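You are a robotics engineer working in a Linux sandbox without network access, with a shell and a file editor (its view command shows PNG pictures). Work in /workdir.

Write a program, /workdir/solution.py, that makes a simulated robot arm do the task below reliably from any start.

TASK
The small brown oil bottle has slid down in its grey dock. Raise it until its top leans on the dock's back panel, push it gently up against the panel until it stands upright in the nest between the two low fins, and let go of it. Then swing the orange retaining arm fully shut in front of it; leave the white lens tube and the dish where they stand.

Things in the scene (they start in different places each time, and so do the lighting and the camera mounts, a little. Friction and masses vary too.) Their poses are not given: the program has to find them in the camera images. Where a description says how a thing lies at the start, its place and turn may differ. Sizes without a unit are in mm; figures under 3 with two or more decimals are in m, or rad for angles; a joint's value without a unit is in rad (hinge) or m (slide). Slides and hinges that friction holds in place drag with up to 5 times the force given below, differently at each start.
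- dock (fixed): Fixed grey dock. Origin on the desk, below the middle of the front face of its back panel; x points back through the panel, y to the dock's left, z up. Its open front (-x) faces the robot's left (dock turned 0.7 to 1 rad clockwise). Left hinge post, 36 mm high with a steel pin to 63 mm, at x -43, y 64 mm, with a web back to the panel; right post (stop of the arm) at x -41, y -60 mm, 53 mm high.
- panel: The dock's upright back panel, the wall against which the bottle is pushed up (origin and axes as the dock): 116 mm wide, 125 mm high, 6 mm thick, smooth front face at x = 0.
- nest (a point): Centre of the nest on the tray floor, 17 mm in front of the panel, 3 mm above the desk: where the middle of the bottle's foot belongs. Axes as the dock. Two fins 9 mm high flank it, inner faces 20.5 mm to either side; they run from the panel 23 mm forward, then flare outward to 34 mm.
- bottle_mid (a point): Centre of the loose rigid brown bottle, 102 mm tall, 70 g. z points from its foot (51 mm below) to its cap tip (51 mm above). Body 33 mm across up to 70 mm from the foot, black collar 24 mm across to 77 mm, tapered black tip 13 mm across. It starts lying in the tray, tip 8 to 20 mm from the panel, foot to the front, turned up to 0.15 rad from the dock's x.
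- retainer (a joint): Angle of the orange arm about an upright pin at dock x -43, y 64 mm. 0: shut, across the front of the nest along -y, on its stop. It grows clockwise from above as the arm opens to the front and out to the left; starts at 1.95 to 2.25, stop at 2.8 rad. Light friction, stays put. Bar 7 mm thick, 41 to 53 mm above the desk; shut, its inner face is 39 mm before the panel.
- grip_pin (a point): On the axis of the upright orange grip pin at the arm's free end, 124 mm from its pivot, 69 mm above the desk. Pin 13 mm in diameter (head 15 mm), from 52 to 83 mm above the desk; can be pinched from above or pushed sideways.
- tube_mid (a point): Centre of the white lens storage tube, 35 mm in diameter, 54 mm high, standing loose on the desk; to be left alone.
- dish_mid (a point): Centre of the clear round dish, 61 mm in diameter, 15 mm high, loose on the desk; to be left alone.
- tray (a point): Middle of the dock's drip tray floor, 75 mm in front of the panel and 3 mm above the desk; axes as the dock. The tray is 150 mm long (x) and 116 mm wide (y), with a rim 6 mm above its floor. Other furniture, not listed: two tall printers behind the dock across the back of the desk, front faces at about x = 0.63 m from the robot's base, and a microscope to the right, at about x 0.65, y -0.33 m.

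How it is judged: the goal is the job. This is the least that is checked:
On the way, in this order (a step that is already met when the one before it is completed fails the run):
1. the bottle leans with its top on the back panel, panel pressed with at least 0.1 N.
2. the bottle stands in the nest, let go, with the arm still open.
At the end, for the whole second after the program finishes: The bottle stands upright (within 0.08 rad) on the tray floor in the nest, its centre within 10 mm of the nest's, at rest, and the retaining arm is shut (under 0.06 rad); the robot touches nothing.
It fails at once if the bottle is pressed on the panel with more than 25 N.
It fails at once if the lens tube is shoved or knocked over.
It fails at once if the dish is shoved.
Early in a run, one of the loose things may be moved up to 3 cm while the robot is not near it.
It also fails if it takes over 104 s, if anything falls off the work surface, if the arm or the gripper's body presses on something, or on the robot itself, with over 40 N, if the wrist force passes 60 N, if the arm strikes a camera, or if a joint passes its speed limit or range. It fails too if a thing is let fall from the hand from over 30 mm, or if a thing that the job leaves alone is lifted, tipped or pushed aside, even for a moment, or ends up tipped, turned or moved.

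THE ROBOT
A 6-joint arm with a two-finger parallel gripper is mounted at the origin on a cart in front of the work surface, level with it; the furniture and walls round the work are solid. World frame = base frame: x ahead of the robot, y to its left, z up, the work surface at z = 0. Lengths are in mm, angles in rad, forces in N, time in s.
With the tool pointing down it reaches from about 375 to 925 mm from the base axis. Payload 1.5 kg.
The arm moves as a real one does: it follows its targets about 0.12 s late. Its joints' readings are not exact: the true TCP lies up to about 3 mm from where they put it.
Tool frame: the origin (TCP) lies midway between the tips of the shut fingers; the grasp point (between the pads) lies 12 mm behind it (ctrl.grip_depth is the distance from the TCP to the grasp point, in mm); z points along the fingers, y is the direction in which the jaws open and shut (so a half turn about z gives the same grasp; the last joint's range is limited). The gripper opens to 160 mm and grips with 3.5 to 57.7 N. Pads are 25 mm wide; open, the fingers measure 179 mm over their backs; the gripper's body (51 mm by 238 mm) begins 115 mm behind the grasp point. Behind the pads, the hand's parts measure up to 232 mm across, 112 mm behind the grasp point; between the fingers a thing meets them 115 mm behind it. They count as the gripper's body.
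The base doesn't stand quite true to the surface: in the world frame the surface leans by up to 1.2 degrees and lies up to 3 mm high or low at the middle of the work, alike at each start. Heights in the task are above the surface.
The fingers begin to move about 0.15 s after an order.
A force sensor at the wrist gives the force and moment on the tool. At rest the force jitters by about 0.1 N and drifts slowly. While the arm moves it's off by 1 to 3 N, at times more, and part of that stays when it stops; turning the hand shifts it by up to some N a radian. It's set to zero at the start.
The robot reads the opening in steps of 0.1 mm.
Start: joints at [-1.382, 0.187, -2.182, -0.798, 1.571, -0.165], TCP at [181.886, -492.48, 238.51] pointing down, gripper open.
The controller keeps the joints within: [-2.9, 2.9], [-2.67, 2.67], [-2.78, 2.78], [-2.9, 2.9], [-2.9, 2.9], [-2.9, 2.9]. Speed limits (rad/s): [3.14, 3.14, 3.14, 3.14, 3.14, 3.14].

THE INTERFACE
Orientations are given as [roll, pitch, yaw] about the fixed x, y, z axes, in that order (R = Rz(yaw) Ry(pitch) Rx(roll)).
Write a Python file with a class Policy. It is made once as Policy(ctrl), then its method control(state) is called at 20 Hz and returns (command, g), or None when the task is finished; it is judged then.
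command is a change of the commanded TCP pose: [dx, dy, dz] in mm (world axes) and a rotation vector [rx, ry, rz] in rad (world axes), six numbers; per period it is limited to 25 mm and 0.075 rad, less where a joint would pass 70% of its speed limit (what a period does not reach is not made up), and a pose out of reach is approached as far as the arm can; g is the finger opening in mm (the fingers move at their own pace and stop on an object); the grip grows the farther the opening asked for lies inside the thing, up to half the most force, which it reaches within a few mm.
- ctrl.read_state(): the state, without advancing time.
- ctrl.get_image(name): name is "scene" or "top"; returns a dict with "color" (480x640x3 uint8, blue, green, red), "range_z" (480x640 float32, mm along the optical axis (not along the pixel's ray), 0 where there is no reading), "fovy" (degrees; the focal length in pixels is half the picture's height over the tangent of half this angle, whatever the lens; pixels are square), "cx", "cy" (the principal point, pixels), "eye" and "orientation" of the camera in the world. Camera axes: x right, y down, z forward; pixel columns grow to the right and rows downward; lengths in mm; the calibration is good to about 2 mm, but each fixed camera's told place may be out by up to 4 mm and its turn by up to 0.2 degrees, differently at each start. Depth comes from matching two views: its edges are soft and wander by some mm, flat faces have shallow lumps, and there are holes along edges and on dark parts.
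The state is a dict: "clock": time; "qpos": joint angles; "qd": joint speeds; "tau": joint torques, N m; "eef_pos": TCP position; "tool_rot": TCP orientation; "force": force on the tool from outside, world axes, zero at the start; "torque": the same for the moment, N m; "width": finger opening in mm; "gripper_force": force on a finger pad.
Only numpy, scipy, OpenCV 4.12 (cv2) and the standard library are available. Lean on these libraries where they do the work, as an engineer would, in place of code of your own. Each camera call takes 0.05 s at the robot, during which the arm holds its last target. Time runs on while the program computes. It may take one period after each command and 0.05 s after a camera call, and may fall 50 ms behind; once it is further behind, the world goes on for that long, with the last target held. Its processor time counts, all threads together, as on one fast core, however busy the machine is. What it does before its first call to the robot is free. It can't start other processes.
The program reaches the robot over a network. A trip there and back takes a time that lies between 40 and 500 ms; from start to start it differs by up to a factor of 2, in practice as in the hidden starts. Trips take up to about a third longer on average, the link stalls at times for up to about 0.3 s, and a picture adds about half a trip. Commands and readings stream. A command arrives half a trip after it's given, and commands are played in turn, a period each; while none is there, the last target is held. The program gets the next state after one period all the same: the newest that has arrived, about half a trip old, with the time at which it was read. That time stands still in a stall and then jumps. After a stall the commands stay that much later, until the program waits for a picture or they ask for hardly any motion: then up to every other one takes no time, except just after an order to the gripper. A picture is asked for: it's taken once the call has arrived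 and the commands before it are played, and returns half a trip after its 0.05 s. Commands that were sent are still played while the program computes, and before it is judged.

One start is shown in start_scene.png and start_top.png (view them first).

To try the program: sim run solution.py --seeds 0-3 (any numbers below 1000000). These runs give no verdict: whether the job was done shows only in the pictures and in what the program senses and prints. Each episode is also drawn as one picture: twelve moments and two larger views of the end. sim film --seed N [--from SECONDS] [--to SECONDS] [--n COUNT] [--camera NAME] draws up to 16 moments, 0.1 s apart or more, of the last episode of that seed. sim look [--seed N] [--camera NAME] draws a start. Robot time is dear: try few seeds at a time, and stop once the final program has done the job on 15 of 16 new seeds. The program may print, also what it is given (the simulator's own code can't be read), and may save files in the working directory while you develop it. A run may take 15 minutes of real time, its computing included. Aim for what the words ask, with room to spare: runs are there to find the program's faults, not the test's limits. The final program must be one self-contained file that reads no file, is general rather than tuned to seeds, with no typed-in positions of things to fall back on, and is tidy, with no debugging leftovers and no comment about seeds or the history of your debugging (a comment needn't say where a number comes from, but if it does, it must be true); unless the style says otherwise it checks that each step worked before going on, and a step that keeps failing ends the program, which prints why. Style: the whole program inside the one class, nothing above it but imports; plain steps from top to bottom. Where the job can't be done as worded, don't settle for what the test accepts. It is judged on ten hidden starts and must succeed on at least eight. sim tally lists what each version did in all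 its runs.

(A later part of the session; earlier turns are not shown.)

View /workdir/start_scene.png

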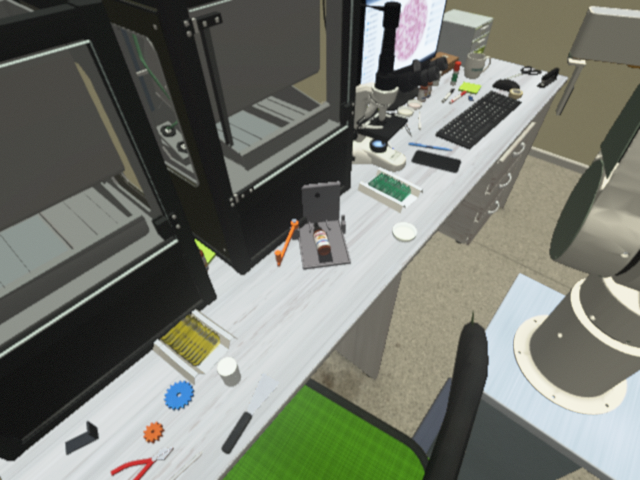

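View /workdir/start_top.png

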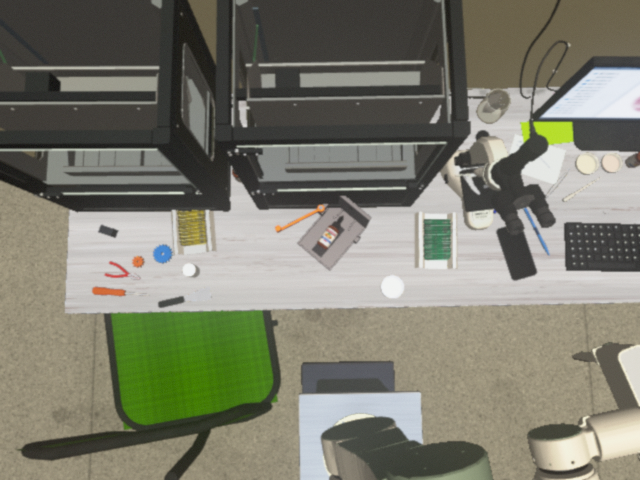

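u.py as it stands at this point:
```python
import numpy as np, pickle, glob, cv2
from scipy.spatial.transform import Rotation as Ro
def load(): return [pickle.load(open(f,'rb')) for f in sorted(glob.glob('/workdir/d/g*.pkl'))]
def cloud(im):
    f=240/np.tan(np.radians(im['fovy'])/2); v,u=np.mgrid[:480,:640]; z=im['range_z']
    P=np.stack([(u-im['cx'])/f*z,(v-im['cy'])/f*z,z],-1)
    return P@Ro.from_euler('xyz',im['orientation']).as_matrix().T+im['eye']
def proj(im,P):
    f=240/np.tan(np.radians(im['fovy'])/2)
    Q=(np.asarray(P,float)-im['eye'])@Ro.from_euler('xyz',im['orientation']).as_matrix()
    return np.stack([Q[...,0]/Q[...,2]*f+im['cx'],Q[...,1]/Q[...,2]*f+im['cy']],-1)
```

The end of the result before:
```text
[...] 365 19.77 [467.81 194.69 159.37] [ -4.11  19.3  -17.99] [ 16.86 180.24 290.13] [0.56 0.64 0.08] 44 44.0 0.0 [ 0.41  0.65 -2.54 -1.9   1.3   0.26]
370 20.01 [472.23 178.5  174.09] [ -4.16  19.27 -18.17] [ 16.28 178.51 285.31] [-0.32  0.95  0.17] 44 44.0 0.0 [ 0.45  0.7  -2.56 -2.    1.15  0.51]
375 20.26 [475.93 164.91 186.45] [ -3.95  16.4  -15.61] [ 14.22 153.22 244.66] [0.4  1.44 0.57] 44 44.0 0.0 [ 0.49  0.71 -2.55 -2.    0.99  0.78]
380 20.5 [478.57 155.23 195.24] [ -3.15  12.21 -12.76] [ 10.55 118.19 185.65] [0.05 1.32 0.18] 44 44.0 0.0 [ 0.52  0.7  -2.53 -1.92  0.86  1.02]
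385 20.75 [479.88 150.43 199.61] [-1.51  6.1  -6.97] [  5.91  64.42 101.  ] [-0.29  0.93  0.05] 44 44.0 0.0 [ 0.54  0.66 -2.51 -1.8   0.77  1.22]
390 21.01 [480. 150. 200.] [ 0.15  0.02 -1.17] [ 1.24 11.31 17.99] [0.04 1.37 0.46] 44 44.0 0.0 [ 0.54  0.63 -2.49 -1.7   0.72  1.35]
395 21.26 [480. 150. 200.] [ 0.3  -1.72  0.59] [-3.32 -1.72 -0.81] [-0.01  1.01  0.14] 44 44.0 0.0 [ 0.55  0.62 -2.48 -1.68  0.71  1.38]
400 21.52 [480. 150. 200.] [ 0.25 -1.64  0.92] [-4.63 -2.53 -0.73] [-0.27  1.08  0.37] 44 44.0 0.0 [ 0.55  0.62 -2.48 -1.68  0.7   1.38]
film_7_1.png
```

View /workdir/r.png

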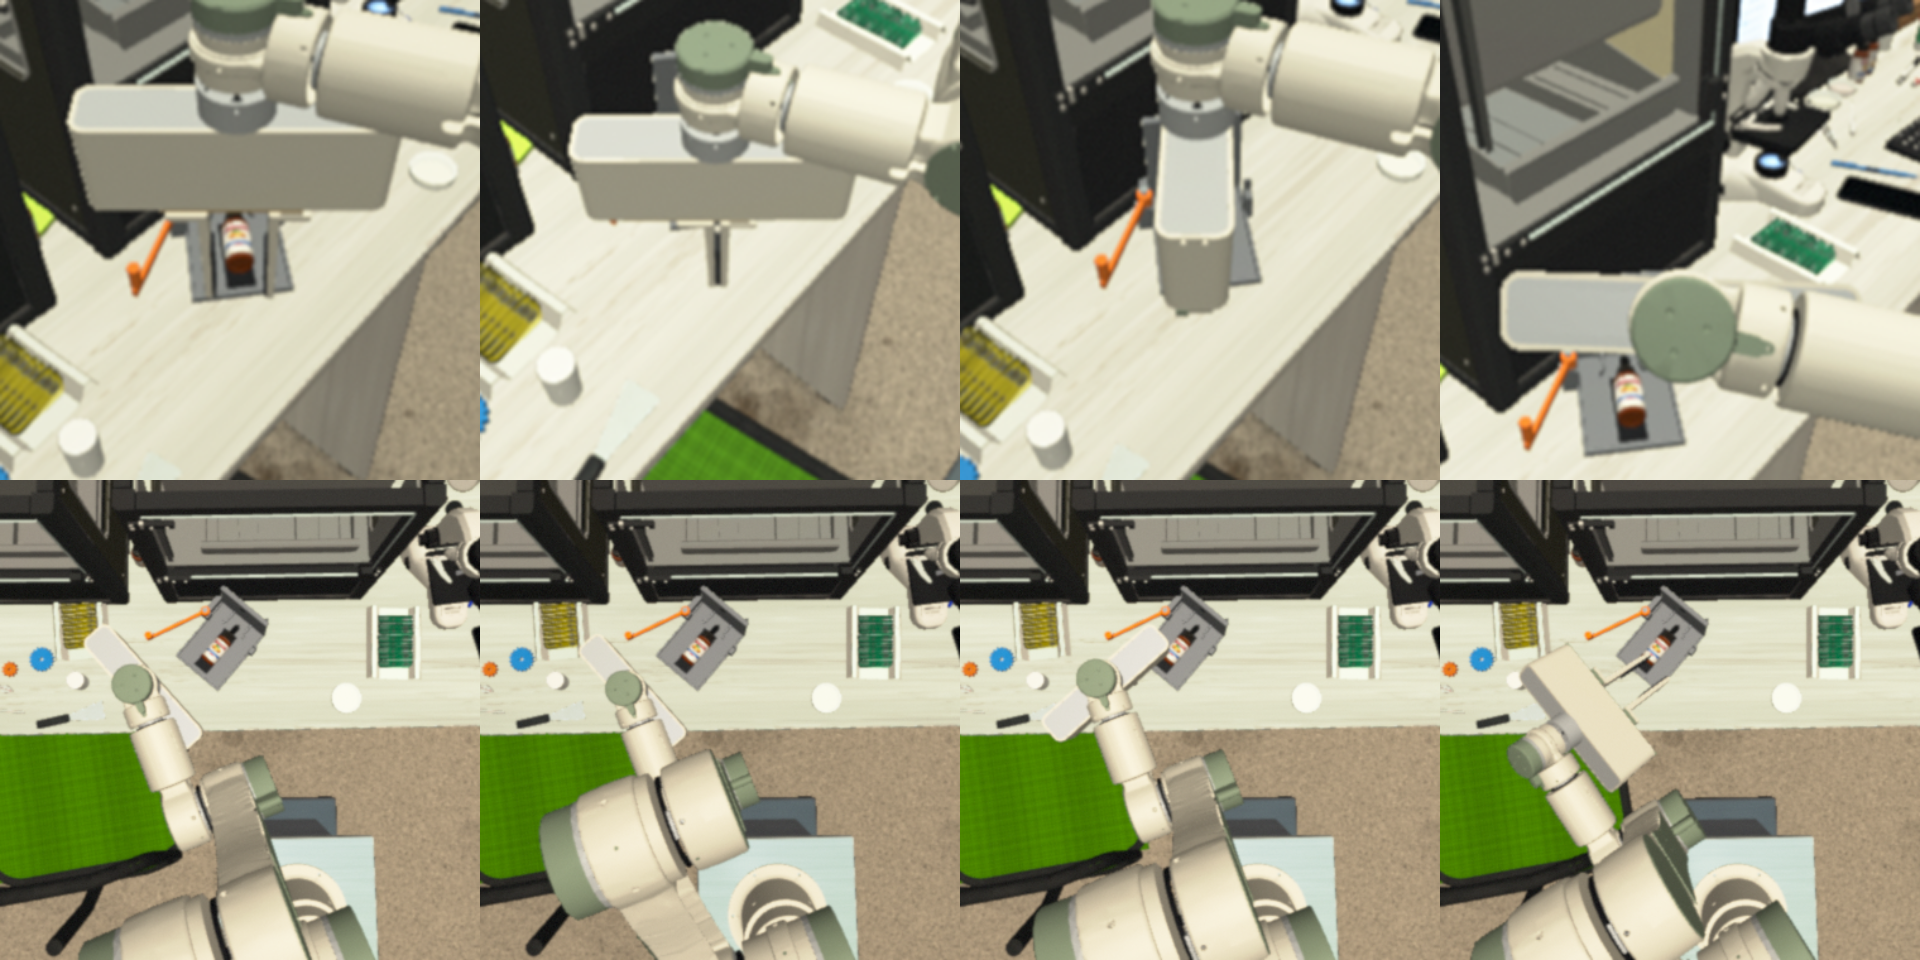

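```bash
cd /workdir; cat > kin.py <<'E'
from u import *
from scipy.optimize import least_squares
np.set_printoptions(precision=2,suppress=True,linewidth=200)
def fk(q,L,pts=False):
    d1,a2,a3,d4,d5,d6=L
    Rz=lambda a:Ro.from_euler('z',a).as_matrix(); Ry=lambda a:Ro.from_euler('y',a).as_matrix(); Rx=lambda a:Ro.from_euler('x',a).as_matrix()
    R1=Rz(q[0]); p1=np.array([0,0,d1]); R2=R1@Ry(q[1]); p2=p1+R2@[0,0,a2]; R3=R2@Ry(-q[2]); p3=p2+R3@[0,0,a3]
    R4=R3@Ry(q[3]); p4=p3+R1@[0,d4,0]; p5=p4+R4@[0,0,d5]; R5=R4@Rz(S[0]*(q[4]-np.pi/2)); R6=R5@Rx(S[1]*q[5])
    p=p5+R6@[d6,0,0]; R=R6@np.array([[0,0,1],[0,-1,0],[1,0,0.]])
    return (p,R,[p1,p2,p3,p4,p5]) if pts else (p,R)
S=[1,1]
log,ims=pickle.load(open('e1.pkl','rb')); T=[l[0] for l in log[::6]]
best=None
for s in ([1,1],[1,-1],[-1,1],[-1,-1]):
    S[:]=s
    r=least_squares(lambda L:np.concatenate([fk(t['qpos'],L)[0]-t['eef_pos'] for t in T]),[200,400,400,86,200,300])
    e=max((Ro.from_matrix(fk(t['qpos'],r.x)[1])*Ro.from_euler('xyz',t['tool_rot']).inv()).magnitude() for t in T)
    if __name__=='__main__': print(s,r.x,abs(r.fun).max(),e)
    if best is None or r.cost+e*100<best[0]: best=(r.cost+e*100,s,r.x)
S[:]=best[1]; L=best[2]
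def ik(p,R,q0=(.3,.6,-2.4,-1.4,1.5,.5)):
    def f(q):
        a,b=fk(q,L); return np.r_[a-p,300*Ro.from_matrix(b@R.T).as_rotvec()]
    return least_squares(f,q0).x
if __name__=='__main__':
    print(np.array(fk(T[-1]['qpos'],L,1)[2]))
    for d in load()[:3]:
      P=cloud(d['top'][0]); P=P[(P[...,0]>0)&(P[...,0]<300)&(P[...,1]>200)&(P[...,2]>100)&(P[...,2]<900)]
      for y in range(230,420,40):
        Q=P[abs(P[:,1]-y)<20]
        if len(Q): print(y,np.percentile(Q[:,0],[2,98]),np.percentile(Q[:,2],[50,98]),Q[:,1].min().round())
E
python3 kin.py
```

View /workdir/pics/film_7_1.png

```text
[1, 1] [339.56 420.47 333.94  86.33 206.47 275.17] 3.410605131648481e-13 7.483551338464603e-16
[1, -1] [339.56 420.47 333.94  86.33 206.47 275.17] 3.410605131648481e-13 2.761904487827563
[-1, 1] [-103.36  376.    275.14   77.96  251.51 -157.08] 136.8793658179892 1.7331504486765754
[-1, -1] [-103.36  376.    275.14   77.96  251.51 -157.08] 136.8793658179892 2.896629132190519
[[  0.     0.   339.56]
 [209.16 127.55 681.29]
 [219.71 133.99 347.58]
 [174.76 207.69 347.58]
 [349.2  314.07 377.35]]
230 [132.8  156.46] [142.89 216.56] 248.0
270 [135.73 173.8 ] [302.23 331.45] 250.0
310 [118.03 167.43] [339.34 354.84] 290.0
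350 [121.9  151.23] [351.73 357.57] 330.0
390 [124.85 148.84] [352.45 358.02] 370.0
230 [137.98 172.8 ] [233.   305.88] 238.0
270 [149.47 173.58] [327.59 347.6 ] 250.0
310 [138.97 165.39] [351.28 360.8 ] 290.0
350 [130.43 154.25] [357.69 363.57] 330.0
390 [117.1  148.43] [358.02 363.51] 370.0
230 [137.4  171.83] [227.51 282.36] 243.0
270 [144.89 175.68] [311.91 341.22] 250.0
310 [140.97 171.63] [346.73 358.72] 290.0
350 [114.22 157.67] [354.6  360.16] 330.0
390 [102.78 148.67] [356.44 361.75] 370.0
```

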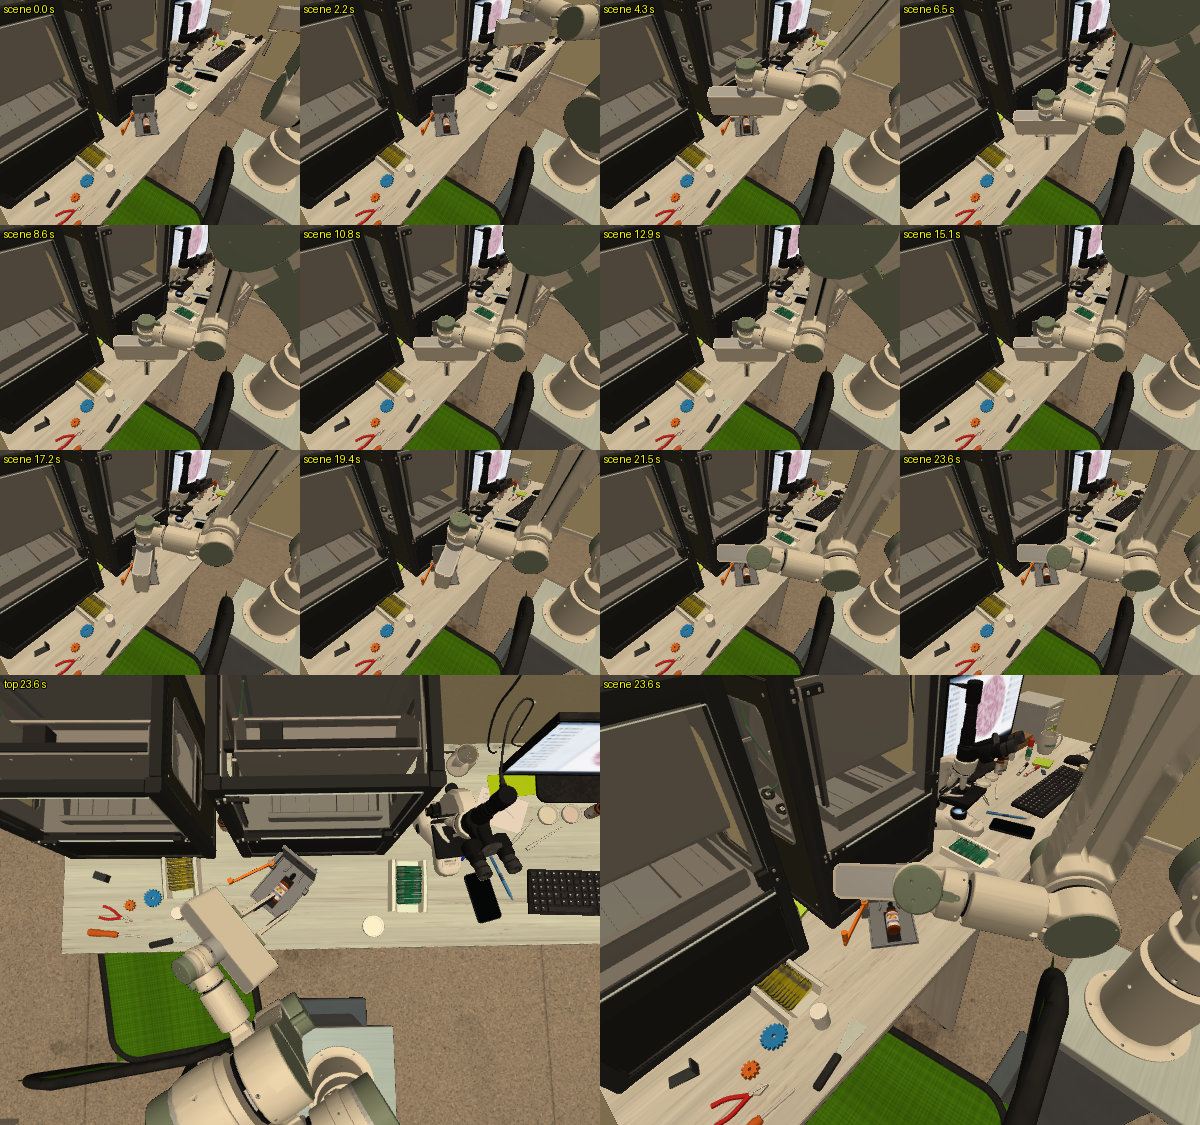

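```bash
cd /workdir; cat > feas.py <<'E'
from kin import *
def ori(yaw,pitch,roll,extra=0):
    # roll about the lying bottle's axis, then the bottle is raised by extra
    return (Ro.from_euler('z',yaw)*Ro.from_euler('y',-extra)*Ro.from_euler('x',roll)*Ro.from_euler('y',-pitch)*Ro.from_euler('x',np.pi)).as_matrix()
def ev(p,R):
    q=ik(p,R); _,_,J=fk(q,L,1); ax=np.array([-np.sin(q[0]),np.cos(q[0]),0])
    pts=np.vstack([np.linspace(J[3],J[3]+ax*15,3),np.linspace(J[3],J[4],8)])
    ch=np.array([[175-.15*(y-240),y] for y in range(240,500,10)])
    dch=np.linalg.norm(pts[:,None,:2]-ch,axis=-1).min()-48
    C=np.array([[a,b,c] for a in(-25.5,25.5) for b in(-119,119) for c in(-124,-200)])@R.T+p
    return 'q3 %.2f q4 %.2f q5 %.2f q6 %.2f chair %4.0f p4z %4.0f printer %4.0f low %4.0f'%(q[2],q[3],q[4],q[5],dch,J[3][2],640-C[:,0].max(),C[:,2].min())
r=np.radians
if __name__=='__main__':
 for dock in [(520,140,-1),(520,140,-.7),(520,0,-1),(520,0,-.7),(560,140,-1),(605,140,-1),(605,0,-1),(605,140,-.7)]:
    o=np.array([*dock[:2],0]); Rz=Ro.from_euler('z',dock[2]).as_matrix(); print(dock)
    for ph,ro in((0,0),(0,20),(-15,0),(-15,20)):
        print('  grasp',ph,ro,ev(o+Rz@[-80,0,5],ori(dock[2],r(ph),r(ro))),'| lean45',ev(o+Rz@[-40,0,28],ori(dock[2],r(ph),r(ro),r(45))))
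    for t in (15,30):
        R=(Ro.from_euler('z',dock[2])*Ro.from_euler('y',-r(t))*Ro.from_euler('z',np.pi/2)*Ro.from_euler('x',np.pi)).as_matrix()
        print('  push',t,ev(o+Rz@[-100,0,15],R),'|',ev(o+Rz@[-40,0,15],R))
E
python3 feas.py
```

```text
(520, 140, -1)
  grasp 0 0 q3 -2.32 q4 -1.61 q5 1.57 q6 1.24 chair   71 p4z  280 printer   49 low  129 | lean45 q3 -2.27 q4 -1.79 q5 0.79 q6 1.53 chair  -14 p4z  217 printer   79 low   98
  grasp 0 20 q3 -2.46 q4 -2.44 q5 1.70 q6 1.19 chair   58 p4z  198 printer   91 low   81 | lean45 q3 -2.26 q4 -2.67 q5 0.87 q6 1.17 chair   -9 p4z  108 printer  134 low   64
  grasp -15 0 q3 -2.27 q4 -1.40 q5 1.81 q6 1.10 chair  121 p4z  295 printer   22 low  118 | lean45 q3 -2.31 q4 -1.78 q5 1.05 q6 1.41 chair   12 p4z  250 printer   63 low  123
  grasp -15 20 q3 -2.46 q4 -2.17 q5 1.97 q6 1.01 chair   97 p4z  221 printer   71 low   71 | lean45 q3 -2.39 q4 -2.60 q5 1.18 q6 1.10 chair   14 p4z  162 printer  115 low   88
  push 15 q3 -2.33 q4 -1.69 q5 1.31 q6 -0.16 chair   15 p4z  272 printer  108 low  104 | q3 -2.32 q4 -1.73 q5 1.32 q6 -0.28 chair   51 p4z  266 printer   75 low  104
  push 30 q3 -2.30 q4 -1.70 q5 1.05 q6 -0.03 chair  -15 p4z  251 printer  130 low   63 | q3 -2.30 q4 -1.81 q5 1.05 q6 -0.16 chair   12 p4z  237 printer   98 low   63
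(520, 140, -0.7)
  grasp 0 0 q3 -2.39 q4 -1.68 q5 1.57 q6 0.92 chair   64 p4z  280 printer   85 low  129 | lean45 q3 -2.33 q4 -2.41 q5 0.85 q6 1.08 chair  -14 p4z  154 printer  127 low   98
  grasp 0 20 q3 -2.53 q4 -2.41 q5 1.82 q6 0.81 chair   76 p4z  212 printer  117 low   81 | lean45 q3 -2.26 q4 -3.05 q5 1.13 q6 0.77 chair   22 p4z   71 printer  177 low   64
  grasp -15 0 q3 -2.28 q4 -1.30 q5 1.76 q6 0.80 chair  121 p4z  308 printer   46 low  118 | lean45 q3 -2.41 q4 -2.21 q5 1.11 q6 1.04 chair    4 p4z  214 printer  104 low  123
  grasp -15 20 q3 -2.47 q4 -1.90 q5 2.00 q6 0.63 chair  114 p4z  254 printer   91 low   71 | lean45 q3 -2.42 q4 -2.87 q5 1.38 q6 0.72 chair   45 p4z  143 printer  152 low   88
  push 15 q3 -2.46 q4 -2.00 q5 1.34 q6 -0.50 chair    8 p4z  255 printer  117 low  104 | q3 -2.40 q4 -1.95 q5 1.36 q6 -0.61 chair   43 p4z  250 printer   71 low  104
  push 30 q3 -2.45 q4 -2.22 q5 1.08 q6 -0.40 chair  -13 p4z  213 printer  149 low   63 | q3 -2.39 q4 -2.24 q5 1.11 q6 -0.54 chair    4 p4z  201 printer  103 low   63
(520, 0, -1)
  grasp 0 0 q3 -2.43 q4 -1.74 q5 1.57 q6 0.96 chair  130 p4z  280 printer   49 low  129 | lean45 q3 -2.38 q4 -2.40 q5 0.83 q6 1.15 chair   36 p4z  164 printer   79 low   98
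  grasp 0 20 q3 -2.57 q4 -2.52 q5 1.81 q6 0.85 chair  128 p4z  210 printer   91 low   81 | lean45 q3 -2.29 q4 -3.08 q5 1.08 q6 0.82 chair   65 p4z   75 printer  134 low   64
  grasp -15 0 q3 -2.34 q4 -1.36 q5 1.77 q6 0.83 chair  186 p4z  307 printer   22 low  118 | lean45 q3 -2.45 q4 -2.23 q5 1.10 q6 1.09 chair   67 p4z  218 printer   63 low  123
  grasp -15 20 q3 -2.53 q4 -2.01 q5 2.00 q6 0.67 chair  172 p4z  251 printer   71 low   71 | lean45 q3 -2.46 q4 -2.93 q5 1.35 q6 0.77 chair   88 p4z  144 printer  115 low   88
  push 15 q3 -2.50 q4 -2.03 q5 1.33 q6 -0.45 chair   70 p4z  257 printer  108 low  104 | q3 -2.44 q4 -1.99 q5 1.35 q6 -0.57 chair  109 p4z  252 printer   75 low  104
  push 30 q3 -2.48 q4 -2.22 q5 1.07 q6 -0.34 chair   34 p4z  219 printer  130 low   63 | q3 -2.43 q4 -2.26 q5 1.10 q6 -0.48 chair   67 p4z  205 printer   98 low   63
(520, 0, -0.7)
  grasp 0 0 q3 -2.49 q4 -1.81 q5 1.57 q6 0.62 chair  128 p4z  280 printer   85 low  129 | lean45 q3 -2.37 q4 -2.90 q5 0.99 q6 0.71 chair   58 p4z  112 printer  127 low   98
  grasp 0 20 q3 -2.61 q4 -2.38 q5 1.89 q6 0.45 chair  146 p4z  233 printer  117 low   81 | lean45 q3 -2.30 q4 -3.33 q5 1.44 q6 0.45 chair  100 p4z   58 printer  177 low   64
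  grasp -15 0 q3 -2.34 q4 -1.28 q5 1.70 q6 0.53 chair  187 p4z  317 printer   46 low  118 | lean45 q3 -2.50 q4 -2.62 q5 1.21 q6 0.70 chair   78 p4z  187 printer  104 low  123
  grasp -15 20 q3 -2.50 q4 -1.67 q5 1.98 q6 0.30 chair  193 p4z  282 printer   91 low   71 | lean45 q3 -3.79 q4 -6.22 q5 1.61 q6 0.38 chair  115 p4z  138 printer  152 low   88
  push 15 q3 -2.61 q4 -2.36 q5 1.39 q6 -0.83 chair   80 p4z  241 printer  117 low  104 | q3 -2.50 q4 -2.20 q5 1.41 q6 -0.92 chair  110 p4z  238 printer   71 low  104
  push 30 q3 -2.57 q4 -2.76 q5 1.17 q6 -0.75 chair   65 p4z  183 printer  149 low   63 | q3 -2.48 q4 -2.64 q5 1.21 q6 -0.87 chair   78 p4z  174 printer  103 low   63
(560, 140, -1)
  grasp 0 0 q3 -2.21 q4 -1.50 q5 1.57 q6 1.23 chair  104 p4z  280 printer    9 low  129 | lean45 q3 -2.17 q4 -1.74 q5 0.79 q6 1.48 chair   23 p4z  209 printer   39 low   98
  grasp 0 20 q3 -2.37 q4 -2.27 q5 1.71 q6 1.18 chair   72 p4z  198 printer   51 low   81 | lean45 q3 -2.17 q4 -2.57 q5 0.90 q6 1.12 chair  -12 p4z  102 printer   94 low   64
  grasp -15 0 q3 -2.15 q4 -1.29 q5 1.80 q6 1.09 chair  153 p4z  295 printer  -18 low  118 | lean45 q3 -2.21 q4 -1.70 q5 1.06 q6 1.37 chair   47 p4z  246 printer   23 low  123
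  grasp -15 20 q3 -2.35 q4 -2.01 q5 1.97 q6 1.01 chair  117 p4z  222 printer   31 low   71 | lean45 q3 -2.29 q4 -2.47 q5 1.19 q6 1.06 chair   21 p4z  160 printer   75 low   88
  push 15 q3 -2.23 q4 -1.60 q5 1.31 q6 -0.19 chair   50 p4z  271 printer   68 low  104 | q3 -2.21 q4 -1.62 q5 1.32 q6 -0.30 chair   84 p4z  265 printer   35 low  104
  push 30 q3 -2.21 q4 -1.63 q5 1.05 q6 -0.07 chair   22 p4z  246 printer   90 low   63 | q3 -2.20 q4 -1.73 q5 1.06 q6 -0.20 chair   47 p4z  233 printer   58 low   63
(605, 140, -1)
  grasp 0 0 q3 -2.08 q4 -1.38 q5 1.57 q6 1.21 chair  144 p4z  280 printer  -36 low  129 | lean45 q3 -2.05 q4 -1.67 q5 0.79 q6 1.42 chair   67 p4z  201 printer   -6 low   98
  grasp 0 20 q3 -2.25 q4 -2.11 q5 1.71 q6 1.17 chair   99 p4z  199 printer    6 low   81 | lean45 q3 -2.06 q4 -2.47 q5 0.92 q6 1.07 chair   22 p4z   97 printer   49 low   64
  grasp -15 0 q3 -2.02 q4 -1.17 q5 1.80 q6 1.09 chair  193 p4z  296 printer  -63 low  118 | lean45 q3 -2.09 q4 -1.61 q5 1.06 q6 1.34 chair   90 p4z  243 printer  -22 low  123
  grasp -15 20 q3 -2.22 q4 -1.85 q5 1.97 q6 1.01 chair  147 p4z  222 printer  -14 low   71 | lean45 q3 -2.19 q4 -2.33 q5 1.20 q6 1.04 chair   51 p4z  158 printer   30 low   88
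  push 15 q3 -2.11 q4 -1.50 q5 1.32 q6 -0.22 chair   92 p4z  269 printer   23 low  104 | q3 -2.08 q4 -1.51 q5 1.32 q6 -0.32 chair  125 p4z  264 printer  -10 low  104
  push 30 q3 -2.09 q4 -1.56 q5 1.05 q6 -0.11 chair   65 p4z  242 printer   45 low   63 | q3 -2.08 q4 -1.63 q5 1.06 q6 -0.23 chair   90 p4z  230 printer   13 low   63
(605, 0, -1)
  grasp 0 0 q3 -2.18 q4 -1.47 q5 1.57 q6 0.97 chair  187 p4z  280 printer  -36 low  129 | lean45 q3 -2.16 q4 -2.15 q5 0.84 q6 1.10 chair   83 p4z  156 printer   -6 low   98
  grasp 0 20 q3 -2.34 q4 -2.14 q5 1.80 q6 0.89 chair  164 p4z  209 printer    6 low   81 | lean45 q3 -2.12 q4 -2.78 q5 1.10 q6 0.79 chair   83 p4z   73 printer   49 low   64
  grasp -15 0 q3 -2.07 q4 -1.14 q5 1.77 q6 0.85 chair  248 p4z  306 printer  -63 low  118 | lean45 q3 -2.21 q4 -1.94 q5 1.10 q6 1.06 chair  119 p4z  216 printer  -22 low  123
  grasp -15 20 q3 -2.28 q4 -1.72 q5 2.00 q6 0.72 chair  217 p4z  246 printer  -14 low   71 | lean45 q3 -2.27 q4 -2.57 q5 1.36 q6 0.77 chair  115 p4z  144 printer   30 low   88
  push 15 q3 -2.26 q4 -1.74 q5 1.34 q6 -0.47 chair  120 p4z  256 printer   23 low  104 | q3 -2.19 q4 -1.71 q5 1.35 q6 -0.57 chair  165 p4z  252 printer  -10 low  104
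  push 30 q3 -2.26 q4 -1.95 q5 1.08 q6 -0.39 chair   76 p4z  214 printer   45 low   63 | q3 -2.20 q4 -1.97 q5 1.10 q6 -0.51 chair  119 p4z  203 printer   13 low   63
(605, 140, -0.7)
  grasp 0 0 q3 -2.15 q4 -1.44 q5 1.57 q6 0.89 chair  131 p4z  280 printer    0 low  129 | lean45 q3 -2.13 q4 -2.22 q5 0.88 q6 0.98 chair   25 p4z  142 printer   42 low   98
  grasp 0 20 q3 -2.31 q4 -2.06 q5 1.82 q6 0.80 chair  112 p4z  213 printer   32 low   81 | lean45 q3 -2.09 q4 -2.80 q5 1.18 q6 0.71 chair   32 p4z   67 printer   92 low   64
  grasp -15 0 q3 -2.02 q4 -1.08 q5 1.76 q6 0.78 chair  193 p4z  309 printer  -39 low  118 | lean45 q3 -2.19 q4 -1.98 q5 1.13 q6 0.97 chair   60 p4z  208 printer   19 low  123
  grasp -15 20 q3 -2.22 q4 -1.60 q5 2.00 q6 0.64 chair  167 p4z  253 printer    6 low   71 | lean45 q3 -2.24 q4 -2.56 q5 1.41 q6 0.68 chair   63 p4z  142 printer   67 low   88
  push 15 q3 -2.25 q4 -1.76 q5 1.35 q6 -0.56 chair   60 p4z  252 printer   32 low  104 | q3 -2.16 q4 -1.71 q5 1.36 q6 -0.66 chair  107 p4z  248 printer  -14 low  104
  push 30 q3 -2.25 q4 -2.01 q5 1.10 q6 -0.49 chair   15 p4z  205 printer   64 low   63 | q3 -2.17 q4 -2.00 q5 1.13 q6 -0.60 chair   60 p4z  195 printer   18 low   63
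```

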